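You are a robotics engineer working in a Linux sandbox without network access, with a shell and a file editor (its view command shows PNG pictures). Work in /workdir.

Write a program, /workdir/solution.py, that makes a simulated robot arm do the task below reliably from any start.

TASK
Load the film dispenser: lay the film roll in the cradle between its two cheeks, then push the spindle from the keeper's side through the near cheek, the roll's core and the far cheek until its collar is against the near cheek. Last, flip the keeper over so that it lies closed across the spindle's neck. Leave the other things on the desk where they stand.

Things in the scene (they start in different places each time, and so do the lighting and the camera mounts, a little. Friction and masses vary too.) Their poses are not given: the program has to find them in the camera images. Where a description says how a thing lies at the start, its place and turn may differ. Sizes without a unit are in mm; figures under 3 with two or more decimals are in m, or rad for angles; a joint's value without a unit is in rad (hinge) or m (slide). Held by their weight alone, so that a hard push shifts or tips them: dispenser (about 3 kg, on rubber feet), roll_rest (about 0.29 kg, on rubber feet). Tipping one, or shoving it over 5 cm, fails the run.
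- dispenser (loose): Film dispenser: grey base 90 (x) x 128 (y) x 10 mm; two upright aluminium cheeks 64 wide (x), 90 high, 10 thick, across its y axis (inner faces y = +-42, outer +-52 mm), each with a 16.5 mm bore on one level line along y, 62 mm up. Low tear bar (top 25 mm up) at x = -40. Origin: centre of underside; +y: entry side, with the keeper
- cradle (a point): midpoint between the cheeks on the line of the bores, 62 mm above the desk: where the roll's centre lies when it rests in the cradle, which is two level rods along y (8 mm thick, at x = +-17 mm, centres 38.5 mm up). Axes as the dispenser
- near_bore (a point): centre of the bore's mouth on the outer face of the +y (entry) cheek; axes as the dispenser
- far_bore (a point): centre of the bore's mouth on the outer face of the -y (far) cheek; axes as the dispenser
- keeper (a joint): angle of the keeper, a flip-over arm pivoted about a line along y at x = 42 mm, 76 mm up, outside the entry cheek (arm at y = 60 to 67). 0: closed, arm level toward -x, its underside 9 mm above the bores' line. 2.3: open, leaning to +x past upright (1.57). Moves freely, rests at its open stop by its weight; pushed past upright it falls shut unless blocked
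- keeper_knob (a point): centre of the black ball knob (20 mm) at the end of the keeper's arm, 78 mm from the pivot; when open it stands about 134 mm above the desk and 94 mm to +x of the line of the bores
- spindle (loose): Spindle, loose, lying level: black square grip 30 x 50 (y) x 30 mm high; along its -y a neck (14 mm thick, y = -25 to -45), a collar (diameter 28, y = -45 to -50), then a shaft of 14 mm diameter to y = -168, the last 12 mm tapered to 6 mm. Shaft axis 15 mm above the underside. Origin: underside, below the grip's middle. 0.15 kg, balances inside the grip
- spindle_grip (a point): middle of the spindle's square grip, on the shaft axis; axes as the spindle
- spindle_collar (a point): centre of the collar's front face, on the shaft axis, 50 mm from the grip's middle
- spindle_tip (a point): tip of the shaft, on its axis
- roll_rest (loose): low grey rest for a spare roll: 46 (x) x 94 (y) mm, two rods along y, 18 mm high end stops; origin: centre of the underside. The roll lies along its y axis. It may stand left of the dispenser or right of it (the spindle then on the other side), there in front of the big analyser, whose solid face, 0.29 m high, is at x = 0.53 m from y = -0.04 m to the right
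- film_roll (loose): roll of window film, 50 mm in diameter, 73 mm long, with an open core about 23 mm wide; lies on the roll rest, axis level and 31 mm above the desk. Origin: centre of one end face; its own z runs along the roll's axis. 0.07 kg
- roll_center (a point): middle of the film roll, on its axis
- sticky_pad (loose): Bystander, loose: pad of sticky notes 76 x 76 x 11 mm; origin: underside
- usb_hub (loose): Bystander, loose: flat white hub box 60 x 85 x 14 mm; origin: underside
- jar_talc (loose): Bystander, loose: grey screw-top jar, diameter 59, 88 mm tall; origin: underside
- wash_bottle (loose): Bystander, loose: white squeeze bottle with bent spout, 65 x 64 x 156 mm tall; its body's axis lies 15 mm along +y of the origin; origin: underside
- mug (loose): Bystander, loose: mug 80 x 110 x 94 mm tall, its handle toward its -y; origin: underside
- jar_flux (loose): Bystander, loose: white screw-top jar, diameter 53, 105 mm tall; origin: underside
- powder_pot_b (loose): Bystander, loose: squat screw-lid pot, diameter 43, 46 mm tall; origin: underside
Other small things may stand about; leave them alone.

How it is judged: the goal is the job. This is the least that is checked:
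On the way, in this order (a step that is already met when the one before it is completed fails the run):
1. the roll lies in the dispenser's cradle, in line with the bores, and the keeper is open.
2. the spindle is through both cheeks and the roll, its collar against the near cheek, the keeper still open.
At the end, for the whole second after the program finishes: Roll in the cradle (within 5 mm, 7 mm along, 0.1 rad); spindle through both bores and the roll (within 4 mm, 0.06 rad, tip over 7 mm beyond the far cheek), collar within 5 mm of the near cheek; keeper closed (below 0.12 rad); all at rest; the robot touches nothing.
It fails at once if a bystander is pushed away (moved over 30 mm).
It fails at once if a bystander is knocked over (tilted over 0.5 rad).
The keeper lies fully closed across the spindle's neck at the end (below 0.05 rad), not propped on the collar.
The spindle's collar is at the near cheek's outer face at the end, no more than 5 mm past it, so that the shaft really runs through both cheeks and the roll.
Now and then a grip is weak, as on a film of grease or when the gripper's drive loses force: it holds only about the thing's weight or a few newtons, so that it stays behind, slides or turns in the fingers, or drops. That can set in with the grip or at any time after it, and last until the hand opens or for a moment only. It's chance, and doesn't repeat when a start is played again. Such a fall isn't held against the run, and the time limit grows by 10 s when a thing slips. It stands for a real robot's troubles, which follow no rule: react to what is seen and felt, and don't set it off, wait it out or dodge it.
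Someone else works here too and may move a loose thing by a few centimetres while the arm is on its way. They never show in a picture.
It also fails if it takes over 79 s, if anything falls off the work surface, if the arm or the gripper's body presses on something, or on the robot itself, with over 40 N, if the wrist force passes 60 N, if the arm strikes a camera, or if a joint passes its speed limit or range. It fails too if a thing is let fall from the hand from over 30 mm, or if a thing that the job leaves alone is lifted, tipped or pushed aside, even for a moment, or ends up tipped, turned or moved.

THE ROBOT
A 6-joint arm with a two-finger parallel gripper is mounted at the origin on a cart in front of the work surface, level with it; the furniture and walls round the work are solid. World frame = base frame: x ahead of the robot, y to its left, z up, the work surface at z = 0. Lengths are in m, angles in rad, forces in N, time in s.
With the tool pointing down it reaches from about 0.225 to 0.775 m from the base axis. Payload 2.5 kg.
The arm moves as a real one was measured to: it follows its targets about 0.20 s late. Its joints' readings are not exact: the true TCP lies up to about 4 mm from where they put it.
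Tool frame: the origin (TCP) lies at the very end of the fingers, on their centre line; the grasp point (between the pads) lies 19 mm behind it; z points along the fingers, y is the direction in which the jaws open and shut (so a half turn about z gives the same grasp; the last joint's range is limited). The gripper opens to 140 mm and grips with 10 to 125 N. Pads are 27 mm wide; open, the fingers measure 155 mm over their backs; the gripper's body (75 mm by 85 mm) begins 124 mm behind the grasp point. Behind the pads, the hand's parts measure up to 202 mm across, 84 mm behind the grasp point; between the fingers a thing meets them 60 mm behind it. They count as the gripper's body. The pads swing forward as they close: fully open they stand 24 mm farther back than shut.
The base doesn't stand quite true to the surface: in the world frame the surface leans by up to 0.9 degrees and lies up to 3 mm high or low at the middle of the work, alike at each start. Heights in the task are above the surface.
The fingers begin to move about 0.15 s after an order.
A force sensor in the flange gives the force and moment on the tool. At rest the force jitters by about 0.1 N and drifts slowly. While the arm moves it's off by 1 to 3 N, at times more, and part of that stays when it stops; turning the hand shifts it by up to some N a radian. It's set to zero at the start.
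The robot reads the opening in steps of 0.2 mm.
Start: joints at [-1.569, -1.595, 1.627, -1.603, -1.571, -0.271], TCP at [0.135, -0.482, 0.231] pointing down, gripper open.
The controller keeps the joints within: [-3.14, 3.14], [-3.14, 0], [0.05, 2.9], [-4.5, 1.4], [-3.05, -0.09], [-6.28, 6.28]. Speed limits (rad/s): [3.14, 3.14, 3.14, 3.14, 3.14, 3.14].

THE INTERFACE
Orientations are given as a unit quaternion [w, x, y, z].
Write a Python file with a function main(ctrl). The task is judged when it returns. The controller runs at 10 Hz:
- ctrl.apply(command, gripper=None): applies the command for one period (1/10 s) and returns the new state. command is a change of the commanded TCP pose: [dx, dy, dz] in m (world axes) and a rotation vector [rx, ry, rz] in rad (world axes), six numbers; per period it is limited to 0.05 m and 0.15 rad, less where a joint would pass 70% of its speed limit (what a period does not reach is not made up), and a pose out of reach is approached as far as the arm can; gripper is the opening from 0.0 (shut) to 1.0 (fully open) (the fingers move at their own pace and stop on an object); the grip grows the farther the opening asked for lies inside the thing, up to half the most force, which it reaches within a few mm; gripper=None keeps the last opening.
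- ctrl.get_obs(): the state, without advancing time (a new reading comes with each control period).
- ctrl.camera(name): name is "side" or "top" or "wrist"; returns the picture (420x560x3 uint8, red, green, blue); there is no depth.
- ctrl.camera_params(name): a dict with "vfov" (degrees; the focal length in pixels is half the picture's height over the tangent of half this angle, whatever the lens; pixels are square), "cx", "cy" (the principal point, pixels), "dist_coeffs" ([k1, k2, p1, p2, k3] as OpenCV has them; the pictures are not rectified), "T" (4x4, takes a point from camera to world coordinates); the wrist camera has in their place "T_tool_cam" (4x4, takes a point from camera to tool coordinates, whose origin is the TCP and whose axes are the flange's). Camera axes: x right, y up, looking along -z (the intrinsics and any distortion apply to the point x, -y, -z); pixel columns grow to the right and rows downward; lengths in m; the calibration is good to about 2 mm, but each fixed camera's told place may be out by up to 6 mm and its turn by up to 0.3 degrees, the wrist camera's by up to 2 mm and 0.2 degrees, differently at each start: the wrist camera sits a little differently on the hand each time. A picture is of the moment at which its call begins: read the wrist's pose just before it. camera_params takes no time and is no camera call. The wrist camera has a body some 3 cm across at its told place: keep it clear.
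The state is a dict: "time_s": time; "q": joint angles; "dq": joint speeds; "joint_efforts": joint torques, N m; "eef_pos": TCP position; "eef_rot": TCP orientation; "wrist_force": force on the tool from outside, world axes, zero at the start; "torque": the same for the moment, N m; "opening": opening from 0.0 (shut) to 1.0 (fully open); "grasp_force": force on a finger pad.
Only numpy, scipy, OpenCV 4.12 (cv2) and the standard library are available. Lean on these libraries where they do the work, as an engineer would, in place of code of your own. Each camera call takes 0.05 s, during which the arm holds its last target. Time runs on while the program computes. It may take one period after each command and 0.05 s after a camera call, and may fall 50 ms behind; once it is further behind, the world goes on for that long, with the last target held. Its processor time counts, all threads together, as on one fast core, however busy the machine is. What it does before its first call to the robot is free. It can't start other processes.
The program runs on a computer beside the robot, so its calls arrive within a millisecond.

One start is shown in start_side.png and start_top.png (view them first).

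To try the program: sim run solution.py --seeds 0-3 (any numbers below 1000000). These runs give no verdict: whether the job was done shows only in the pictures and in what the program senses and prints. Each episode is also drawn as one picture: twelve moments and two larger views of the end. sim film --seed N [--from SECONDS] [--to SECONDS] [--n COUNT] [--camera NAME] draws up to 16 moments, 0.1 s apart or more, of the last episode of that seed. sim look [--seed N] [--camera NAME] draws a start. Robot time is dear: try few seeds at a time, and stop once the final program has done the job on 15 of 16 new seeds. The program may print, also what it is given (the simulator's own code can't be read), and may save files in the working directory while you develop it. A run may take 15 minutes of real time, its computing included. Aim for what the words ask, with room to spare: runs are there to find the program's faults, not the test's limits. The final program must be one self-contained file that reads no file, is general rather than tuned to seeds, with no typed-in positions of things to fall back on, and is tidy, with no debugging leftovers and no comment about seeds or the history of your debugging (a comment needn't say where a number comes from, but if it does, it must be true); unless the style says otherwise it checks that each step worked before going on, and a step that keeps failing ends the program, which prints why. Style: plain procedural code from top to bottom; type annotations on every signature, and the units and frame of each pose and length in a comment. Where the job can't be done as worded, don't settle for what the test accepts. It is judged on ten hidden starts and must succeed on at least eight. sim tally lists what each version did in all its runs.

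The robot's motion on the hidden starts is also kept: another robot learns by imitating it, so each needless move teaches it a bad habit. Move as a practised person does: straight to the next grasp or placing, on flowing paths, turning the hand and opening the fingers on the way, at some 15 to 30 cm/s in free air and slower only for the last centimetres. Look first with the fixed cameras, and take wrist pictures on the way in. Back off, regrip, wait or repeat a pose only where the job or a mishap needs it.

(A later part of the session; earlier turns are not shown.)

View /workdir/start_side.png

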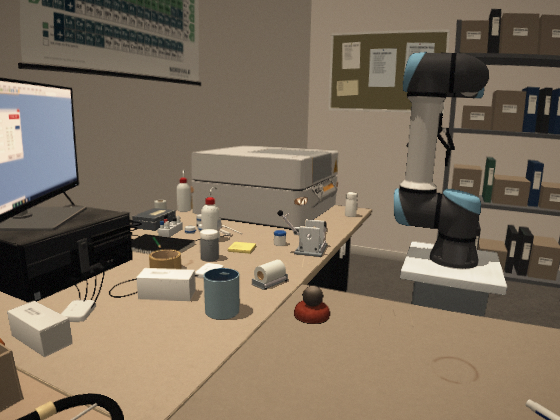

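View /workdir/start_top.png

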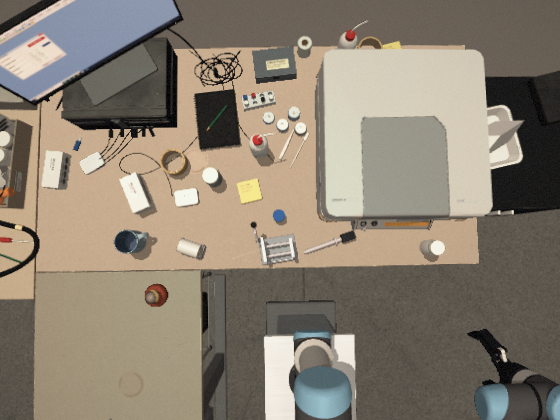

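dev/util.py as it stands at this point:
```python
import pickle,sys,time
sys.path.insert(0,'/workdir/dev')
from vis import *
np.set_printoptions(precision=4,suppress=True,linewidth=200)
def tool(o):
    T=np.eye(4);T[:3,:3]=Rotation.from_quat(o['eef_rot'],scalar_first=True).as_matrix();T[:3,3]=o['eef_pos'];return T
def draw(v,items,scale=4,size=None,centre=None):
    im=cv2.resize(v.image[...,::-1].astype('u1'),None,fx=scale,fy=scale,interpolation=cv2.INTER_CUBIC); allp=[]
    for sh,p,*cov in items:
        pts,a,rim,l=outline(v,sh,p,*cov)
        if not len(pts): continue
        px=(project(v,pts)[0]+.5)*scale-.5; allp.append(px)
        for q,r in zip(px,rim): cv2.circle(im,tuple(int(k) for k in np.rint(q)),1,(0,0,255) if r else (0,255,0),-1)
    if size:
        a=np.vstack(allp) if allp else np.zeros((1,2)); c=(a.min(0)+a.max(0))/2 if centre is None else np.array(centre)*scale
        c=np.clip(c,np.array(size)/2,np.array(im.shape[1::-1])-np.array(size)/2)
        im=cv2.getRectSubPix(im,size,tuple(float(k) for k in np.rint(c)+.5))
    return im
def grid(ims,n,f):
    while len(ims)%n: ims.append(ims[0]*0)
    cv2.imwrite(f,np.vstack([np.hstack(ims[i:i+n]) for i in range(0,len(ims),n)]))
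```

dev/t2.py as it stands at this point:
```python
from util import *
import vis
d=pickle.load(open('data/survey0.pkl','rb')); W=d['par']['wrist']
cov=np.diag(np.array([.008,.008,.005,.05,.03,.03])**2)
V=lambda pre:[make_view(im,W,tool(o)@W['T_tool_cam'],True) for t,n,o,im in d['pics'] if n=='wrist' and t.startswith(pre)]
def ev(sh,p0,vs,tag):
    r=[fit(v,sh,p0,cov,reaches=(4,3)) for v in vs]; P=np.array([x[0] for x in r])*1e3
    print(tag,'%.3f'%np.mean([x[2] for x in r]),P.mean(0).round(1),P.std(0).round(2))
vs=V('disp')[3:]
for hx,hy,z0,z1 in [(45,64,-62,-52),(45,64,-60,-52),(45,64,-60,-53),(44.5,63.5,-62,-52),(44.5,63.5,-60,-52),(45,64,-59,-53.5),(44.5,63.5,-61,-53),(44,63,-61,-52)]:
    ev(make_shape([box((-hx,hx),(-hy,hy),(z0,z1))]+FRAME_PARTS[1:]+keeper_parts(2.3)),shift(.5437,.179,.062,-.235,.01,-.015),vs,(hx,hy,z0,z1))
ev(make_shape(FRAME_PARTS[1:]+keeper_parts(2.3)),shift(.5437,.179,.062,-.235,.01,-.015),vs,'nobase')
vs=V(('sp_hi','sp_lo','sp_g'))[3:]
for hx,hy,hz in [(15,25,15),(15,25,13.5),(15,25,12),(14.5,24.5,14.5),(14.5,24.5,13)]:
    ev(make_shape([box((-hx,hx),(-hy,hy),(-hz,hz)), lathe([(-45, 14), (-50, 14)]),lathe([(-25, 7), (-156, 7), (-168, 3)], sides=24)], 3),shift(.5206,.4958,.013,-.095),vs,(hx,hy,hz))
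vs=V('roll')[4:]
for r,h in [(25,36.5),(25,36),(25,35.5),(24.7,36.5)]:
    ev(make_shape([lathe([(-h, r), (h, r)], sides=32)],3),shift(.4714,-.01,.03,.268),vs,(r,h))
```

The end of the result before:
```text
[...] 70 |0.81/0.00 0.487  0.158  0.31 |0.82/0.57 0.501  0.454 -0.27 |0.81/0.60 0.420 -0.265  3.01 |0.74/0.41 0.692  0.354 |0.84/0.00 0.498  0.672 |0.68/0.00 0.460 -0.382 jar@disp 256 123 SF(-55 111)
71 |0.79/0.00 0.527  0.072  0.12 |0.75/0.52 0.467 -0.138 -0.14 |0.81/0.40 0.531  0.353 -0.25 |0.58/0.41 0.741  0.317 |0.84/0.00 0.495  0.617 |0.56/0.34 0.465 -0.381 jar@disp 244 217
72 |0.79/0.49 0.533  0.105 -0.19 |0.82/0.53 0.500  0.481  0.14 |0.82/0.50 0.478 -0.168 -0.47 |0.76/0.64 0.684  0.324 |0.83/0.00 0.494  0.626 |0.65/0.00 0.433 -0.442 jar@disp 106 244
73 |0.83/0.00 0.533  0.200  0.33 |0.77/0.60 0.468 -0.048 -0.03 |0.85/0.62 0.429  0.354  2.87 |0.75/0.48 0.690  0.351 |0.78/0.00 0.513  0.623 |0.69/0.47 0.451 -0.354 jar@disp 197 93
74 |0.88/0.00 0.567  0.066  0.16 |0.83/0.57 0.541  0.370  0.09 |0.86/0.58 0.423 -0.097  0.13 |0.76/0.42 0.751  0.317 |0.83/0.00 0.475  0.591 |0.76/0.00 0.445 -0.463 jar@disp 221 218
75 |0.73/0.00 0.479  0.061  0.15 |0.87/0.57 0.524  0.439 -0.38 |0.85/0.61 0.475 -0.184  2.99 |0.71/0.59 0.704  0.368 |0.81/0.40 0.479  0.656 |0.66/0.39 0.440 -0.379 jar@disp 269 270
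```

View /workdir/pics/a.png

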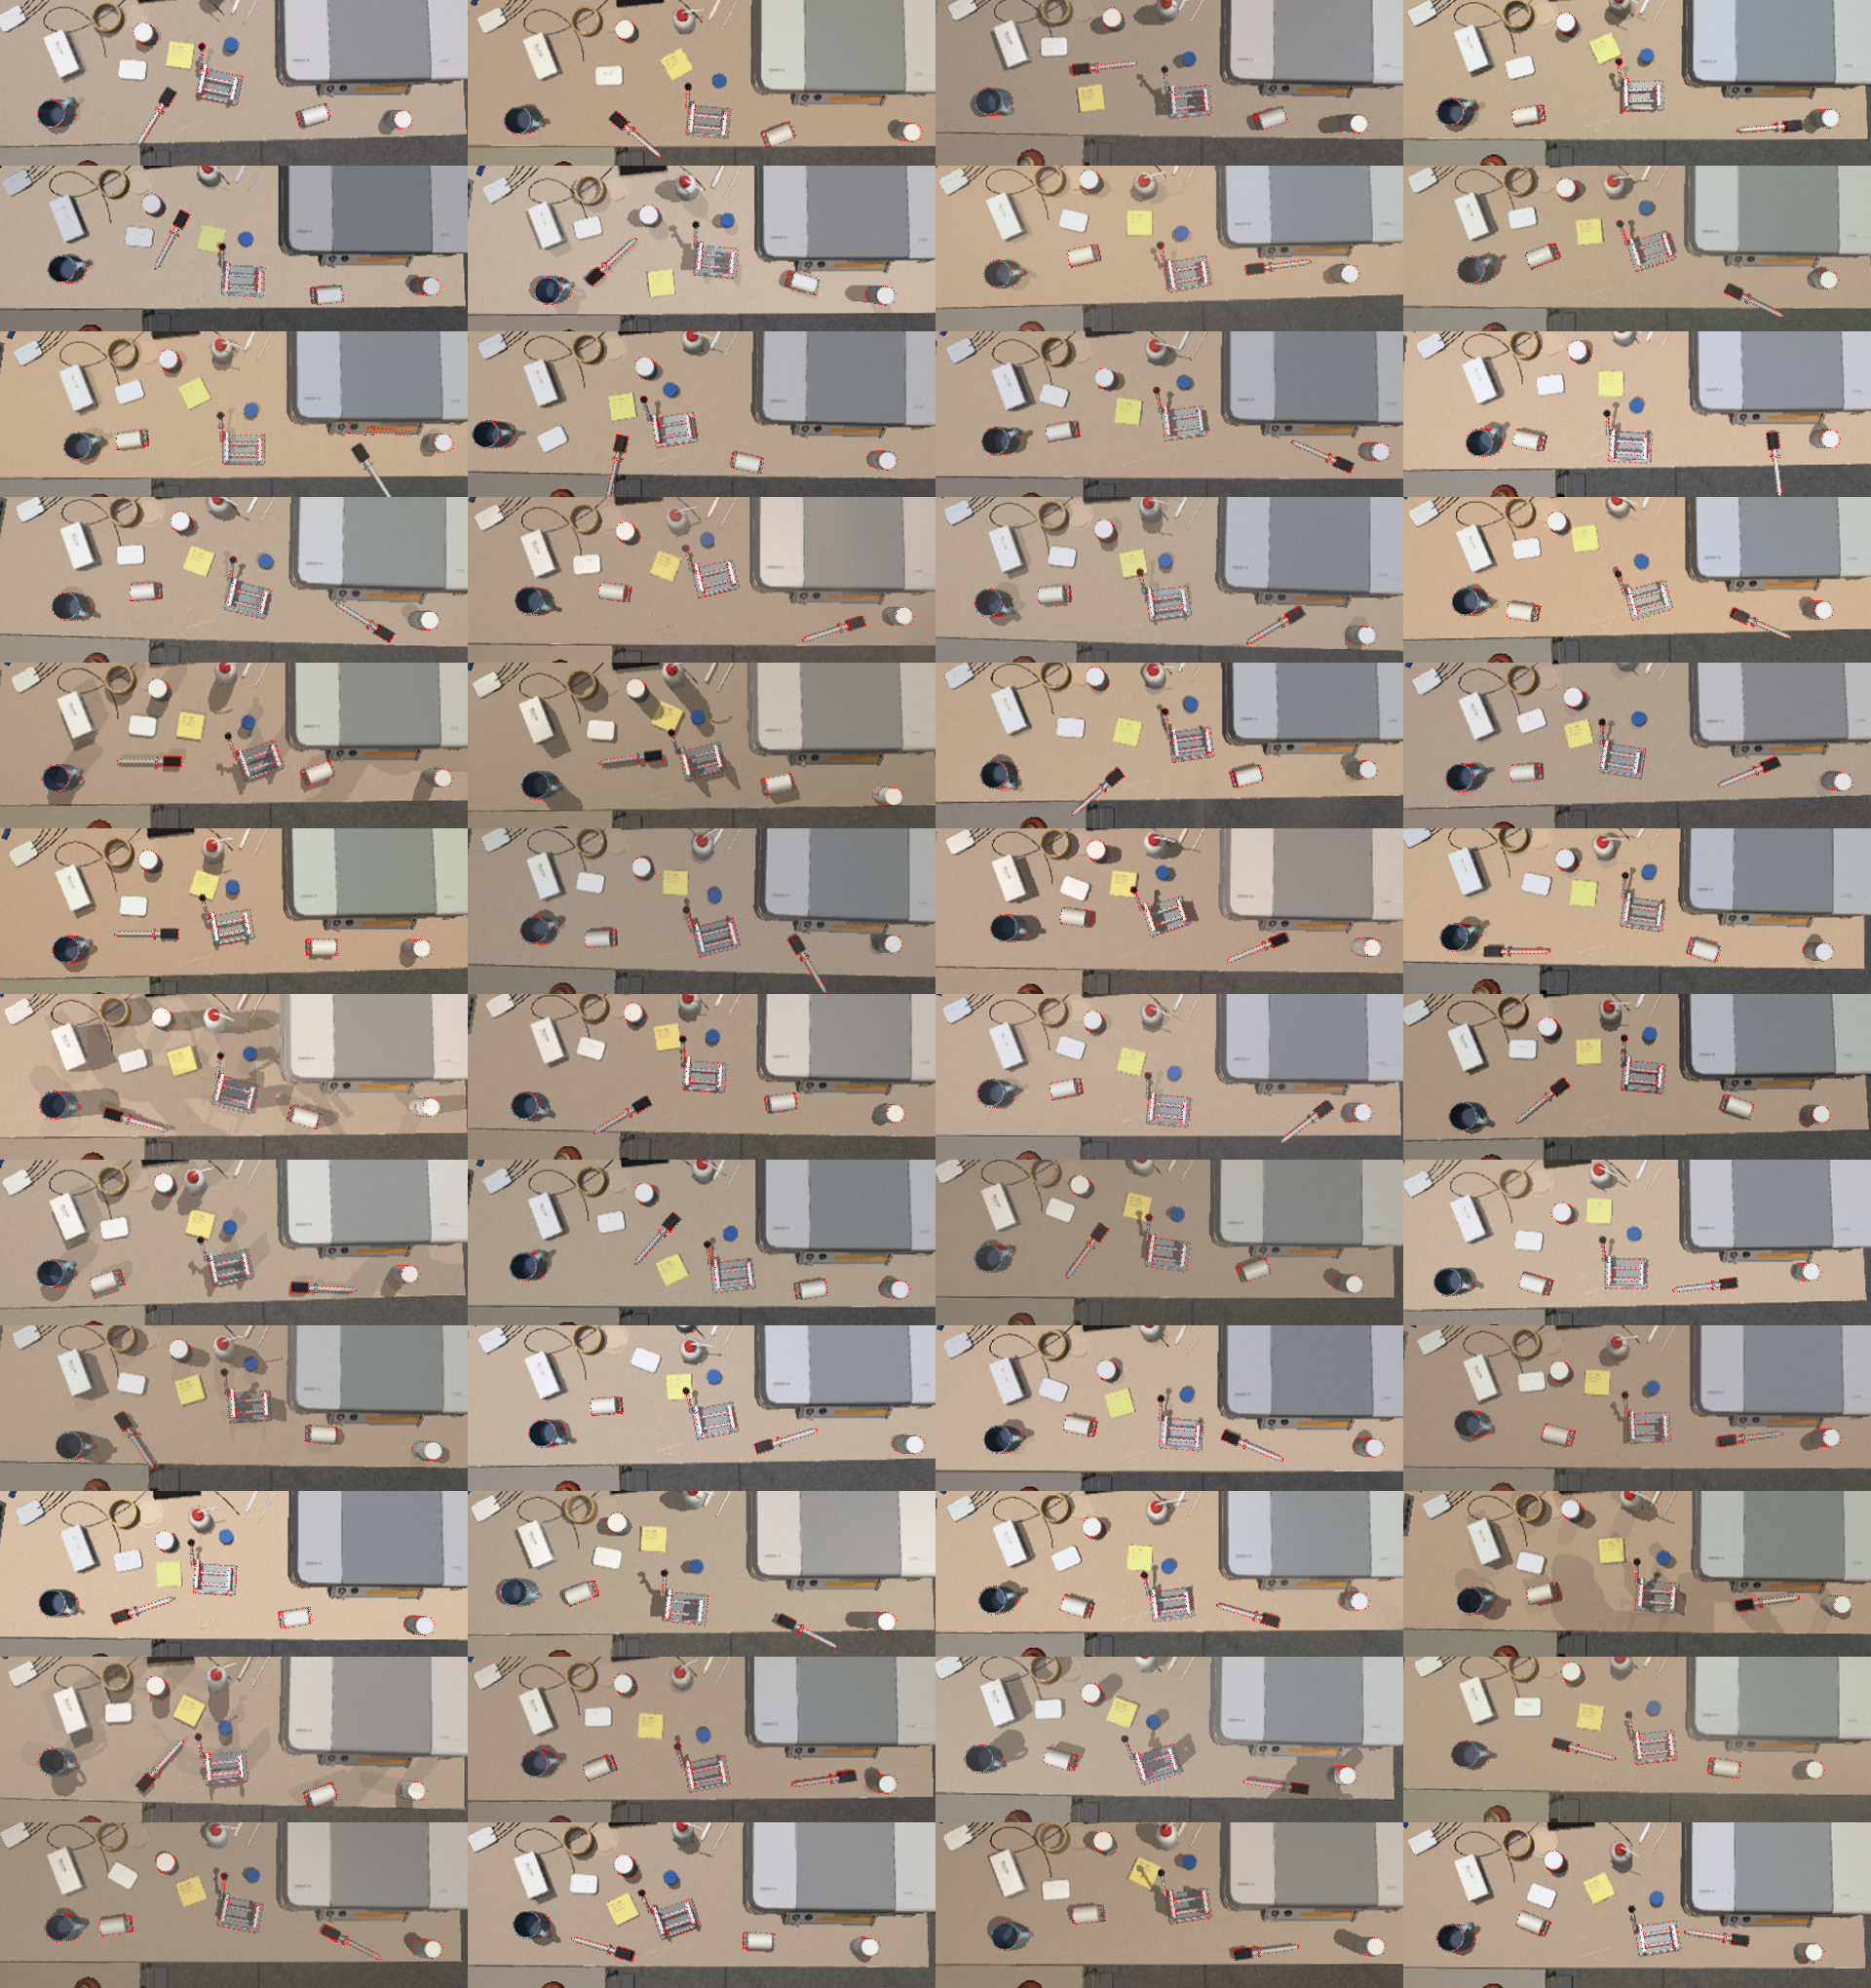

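```bash
cd /workdir; cat > dev/t2.py <<'E'
from util import *
d=pickle.load(open('data/survey0.pkl','rb')); W=d['par']['wrist']
cov=np.diag(np.array([.008,.008,.005,.05,.03,.03])**2)
V=lambda pre:[make_view(im,W,tool(o)@W['T_tool_cam'],True) for t,n,o,im in d['pics'] if n=='wrist' and t.startswith(pre)]
def rbox(h,c,r):
    t=np.array([[np.cos(a)*np.cos(b),np.sin(a)*np.cos(b),np.sin(b)] for a in np.arange(12)*np.pi/6 for b in np.arange(-3,4)*np.pi/6]).round(6)
    k=box(*[(m-(x-r),m+(x-r)) for x,m in zip(h,c)])
    return (k[:,None]+r*t).reshape(-1,3)
def ev(sh,p0,vs,tag):
    r=[fit(v,sh,p0,cov,reaches=(4,3)) for v in vs]; P=np.array([x[0] for x in r])*1e3
    print(tag,len(sh.planes),'%.3f'%np.mean([x[2] for x in r]),P.mean(0).round(1),P.std(0).round(2))
vs=V('disp')[3:]
for r,h in [(1,5),(2,5),(3,5),(2,4.5),(3,4.5),(4,5)]:
    ev(make_shape([rbox((45,64,h),(0,0,-52-h),r)]+FRAME_PARTS[1:]+keeper_parts(2.3)),shift(.5437,.179,.062,-.235,.01,-.015),vs,(r,h))
vs=V(('sp_hi','sp_lo','sp_g'))[3:]
for r in [1,2,3,4,5]:
    ev(make_shape([rbox((15,25,15),(0,0,0),r), lathe([(-45, 14), (-50, 14)]),lathe([(-25, 7), (-156, 7), (-168, 3)], sides=24)], 3),shift(.5206,.4958,.013,-.095),vs,r)
v=vs[-1];p=fit(v,SPINDLE,shift(.5206,.4958,.013,-.095),cov)[0]
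v2=vs[4];v3=V('roll')[-1]
v.image=255*(v.image/255)**.6;v2.image=255*(v2.image/255)**.6
grid([draw(v,[(SPINDLE,p)],6,(600,900),(310,230)),draw(v2,[(SPINDLE,p)],6,(600,900),(305,70)),draw(v3,[(ROLL_ON_REST,shift(.4709,-.0105,.03,.298))],6,(600,900))],3,'pics/a.png')
E
OPENBLAS_NUM_THREADS=1 python3 dev/t2.py
```

View /workdir/pics/a.png

```text
(1, 5) 244 0.733 [ 543.5  179.    61.6 -236.6   12.3  -12.8] [0.29 0.37 0.82 1.59 2.71 3.31]
(2, 5) 244 0.739 [ 543.5  179.    61.7 -236.3   12.6  -12.1] [0.28 0.29 0.75 1.37 2.46 2.84]
(3, 5) 244 0.744 [ 543.5  179.1   62.  -236.2   12.8  -11.5] [0.26 0.22 0.69 1.24 2.34 2.38]
(2, 4.5) 244 0.739 [ 543.5  179.1   61.8 -236.2   12.9  -12.2] [0.27 0.25 0.69 1.23 2.26 2.73]
(3, 4.5) 244 0.744 [ 543.5  179.1   62.  -236.1   13.   -11.6] [0.25 0.21 0.64 1.07 2.26 2.28]
(4, 5) 244 0.744 [ 543.5  179.1   62.2 -235.9   13.   -11. ] [0.24 0.2  0.65 1.13 2.3  1.96]
1 198 0.851 [520.5 495.8  13.8 -91.2  -2.6   0.7] [0.18 0.25 0.48 0.63 6.5  4.08]
2 198 0.869 [520.6 495.8  14.5 -91.3   1.4  -2.6] [0.16 0.26 0.45 0.53 5.48 4.05]
3 198 0.890 [520.6 495.7  15.3 -91.2   5.4  -5.6] [0.15 0.29 0.34 0.45 3.83 4.  ]
4 198 0.901 [520.6 495.6  16.1 -91.1   8.9  -8.9] [0.15 0.33 0.35 0.44 3.78 4.26]
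5 198 0.899 [520.6 495.5  16.7 -91.2  12.  -11.6] [0.12 0.37 0.34 0.51 2.73 4.25]
```

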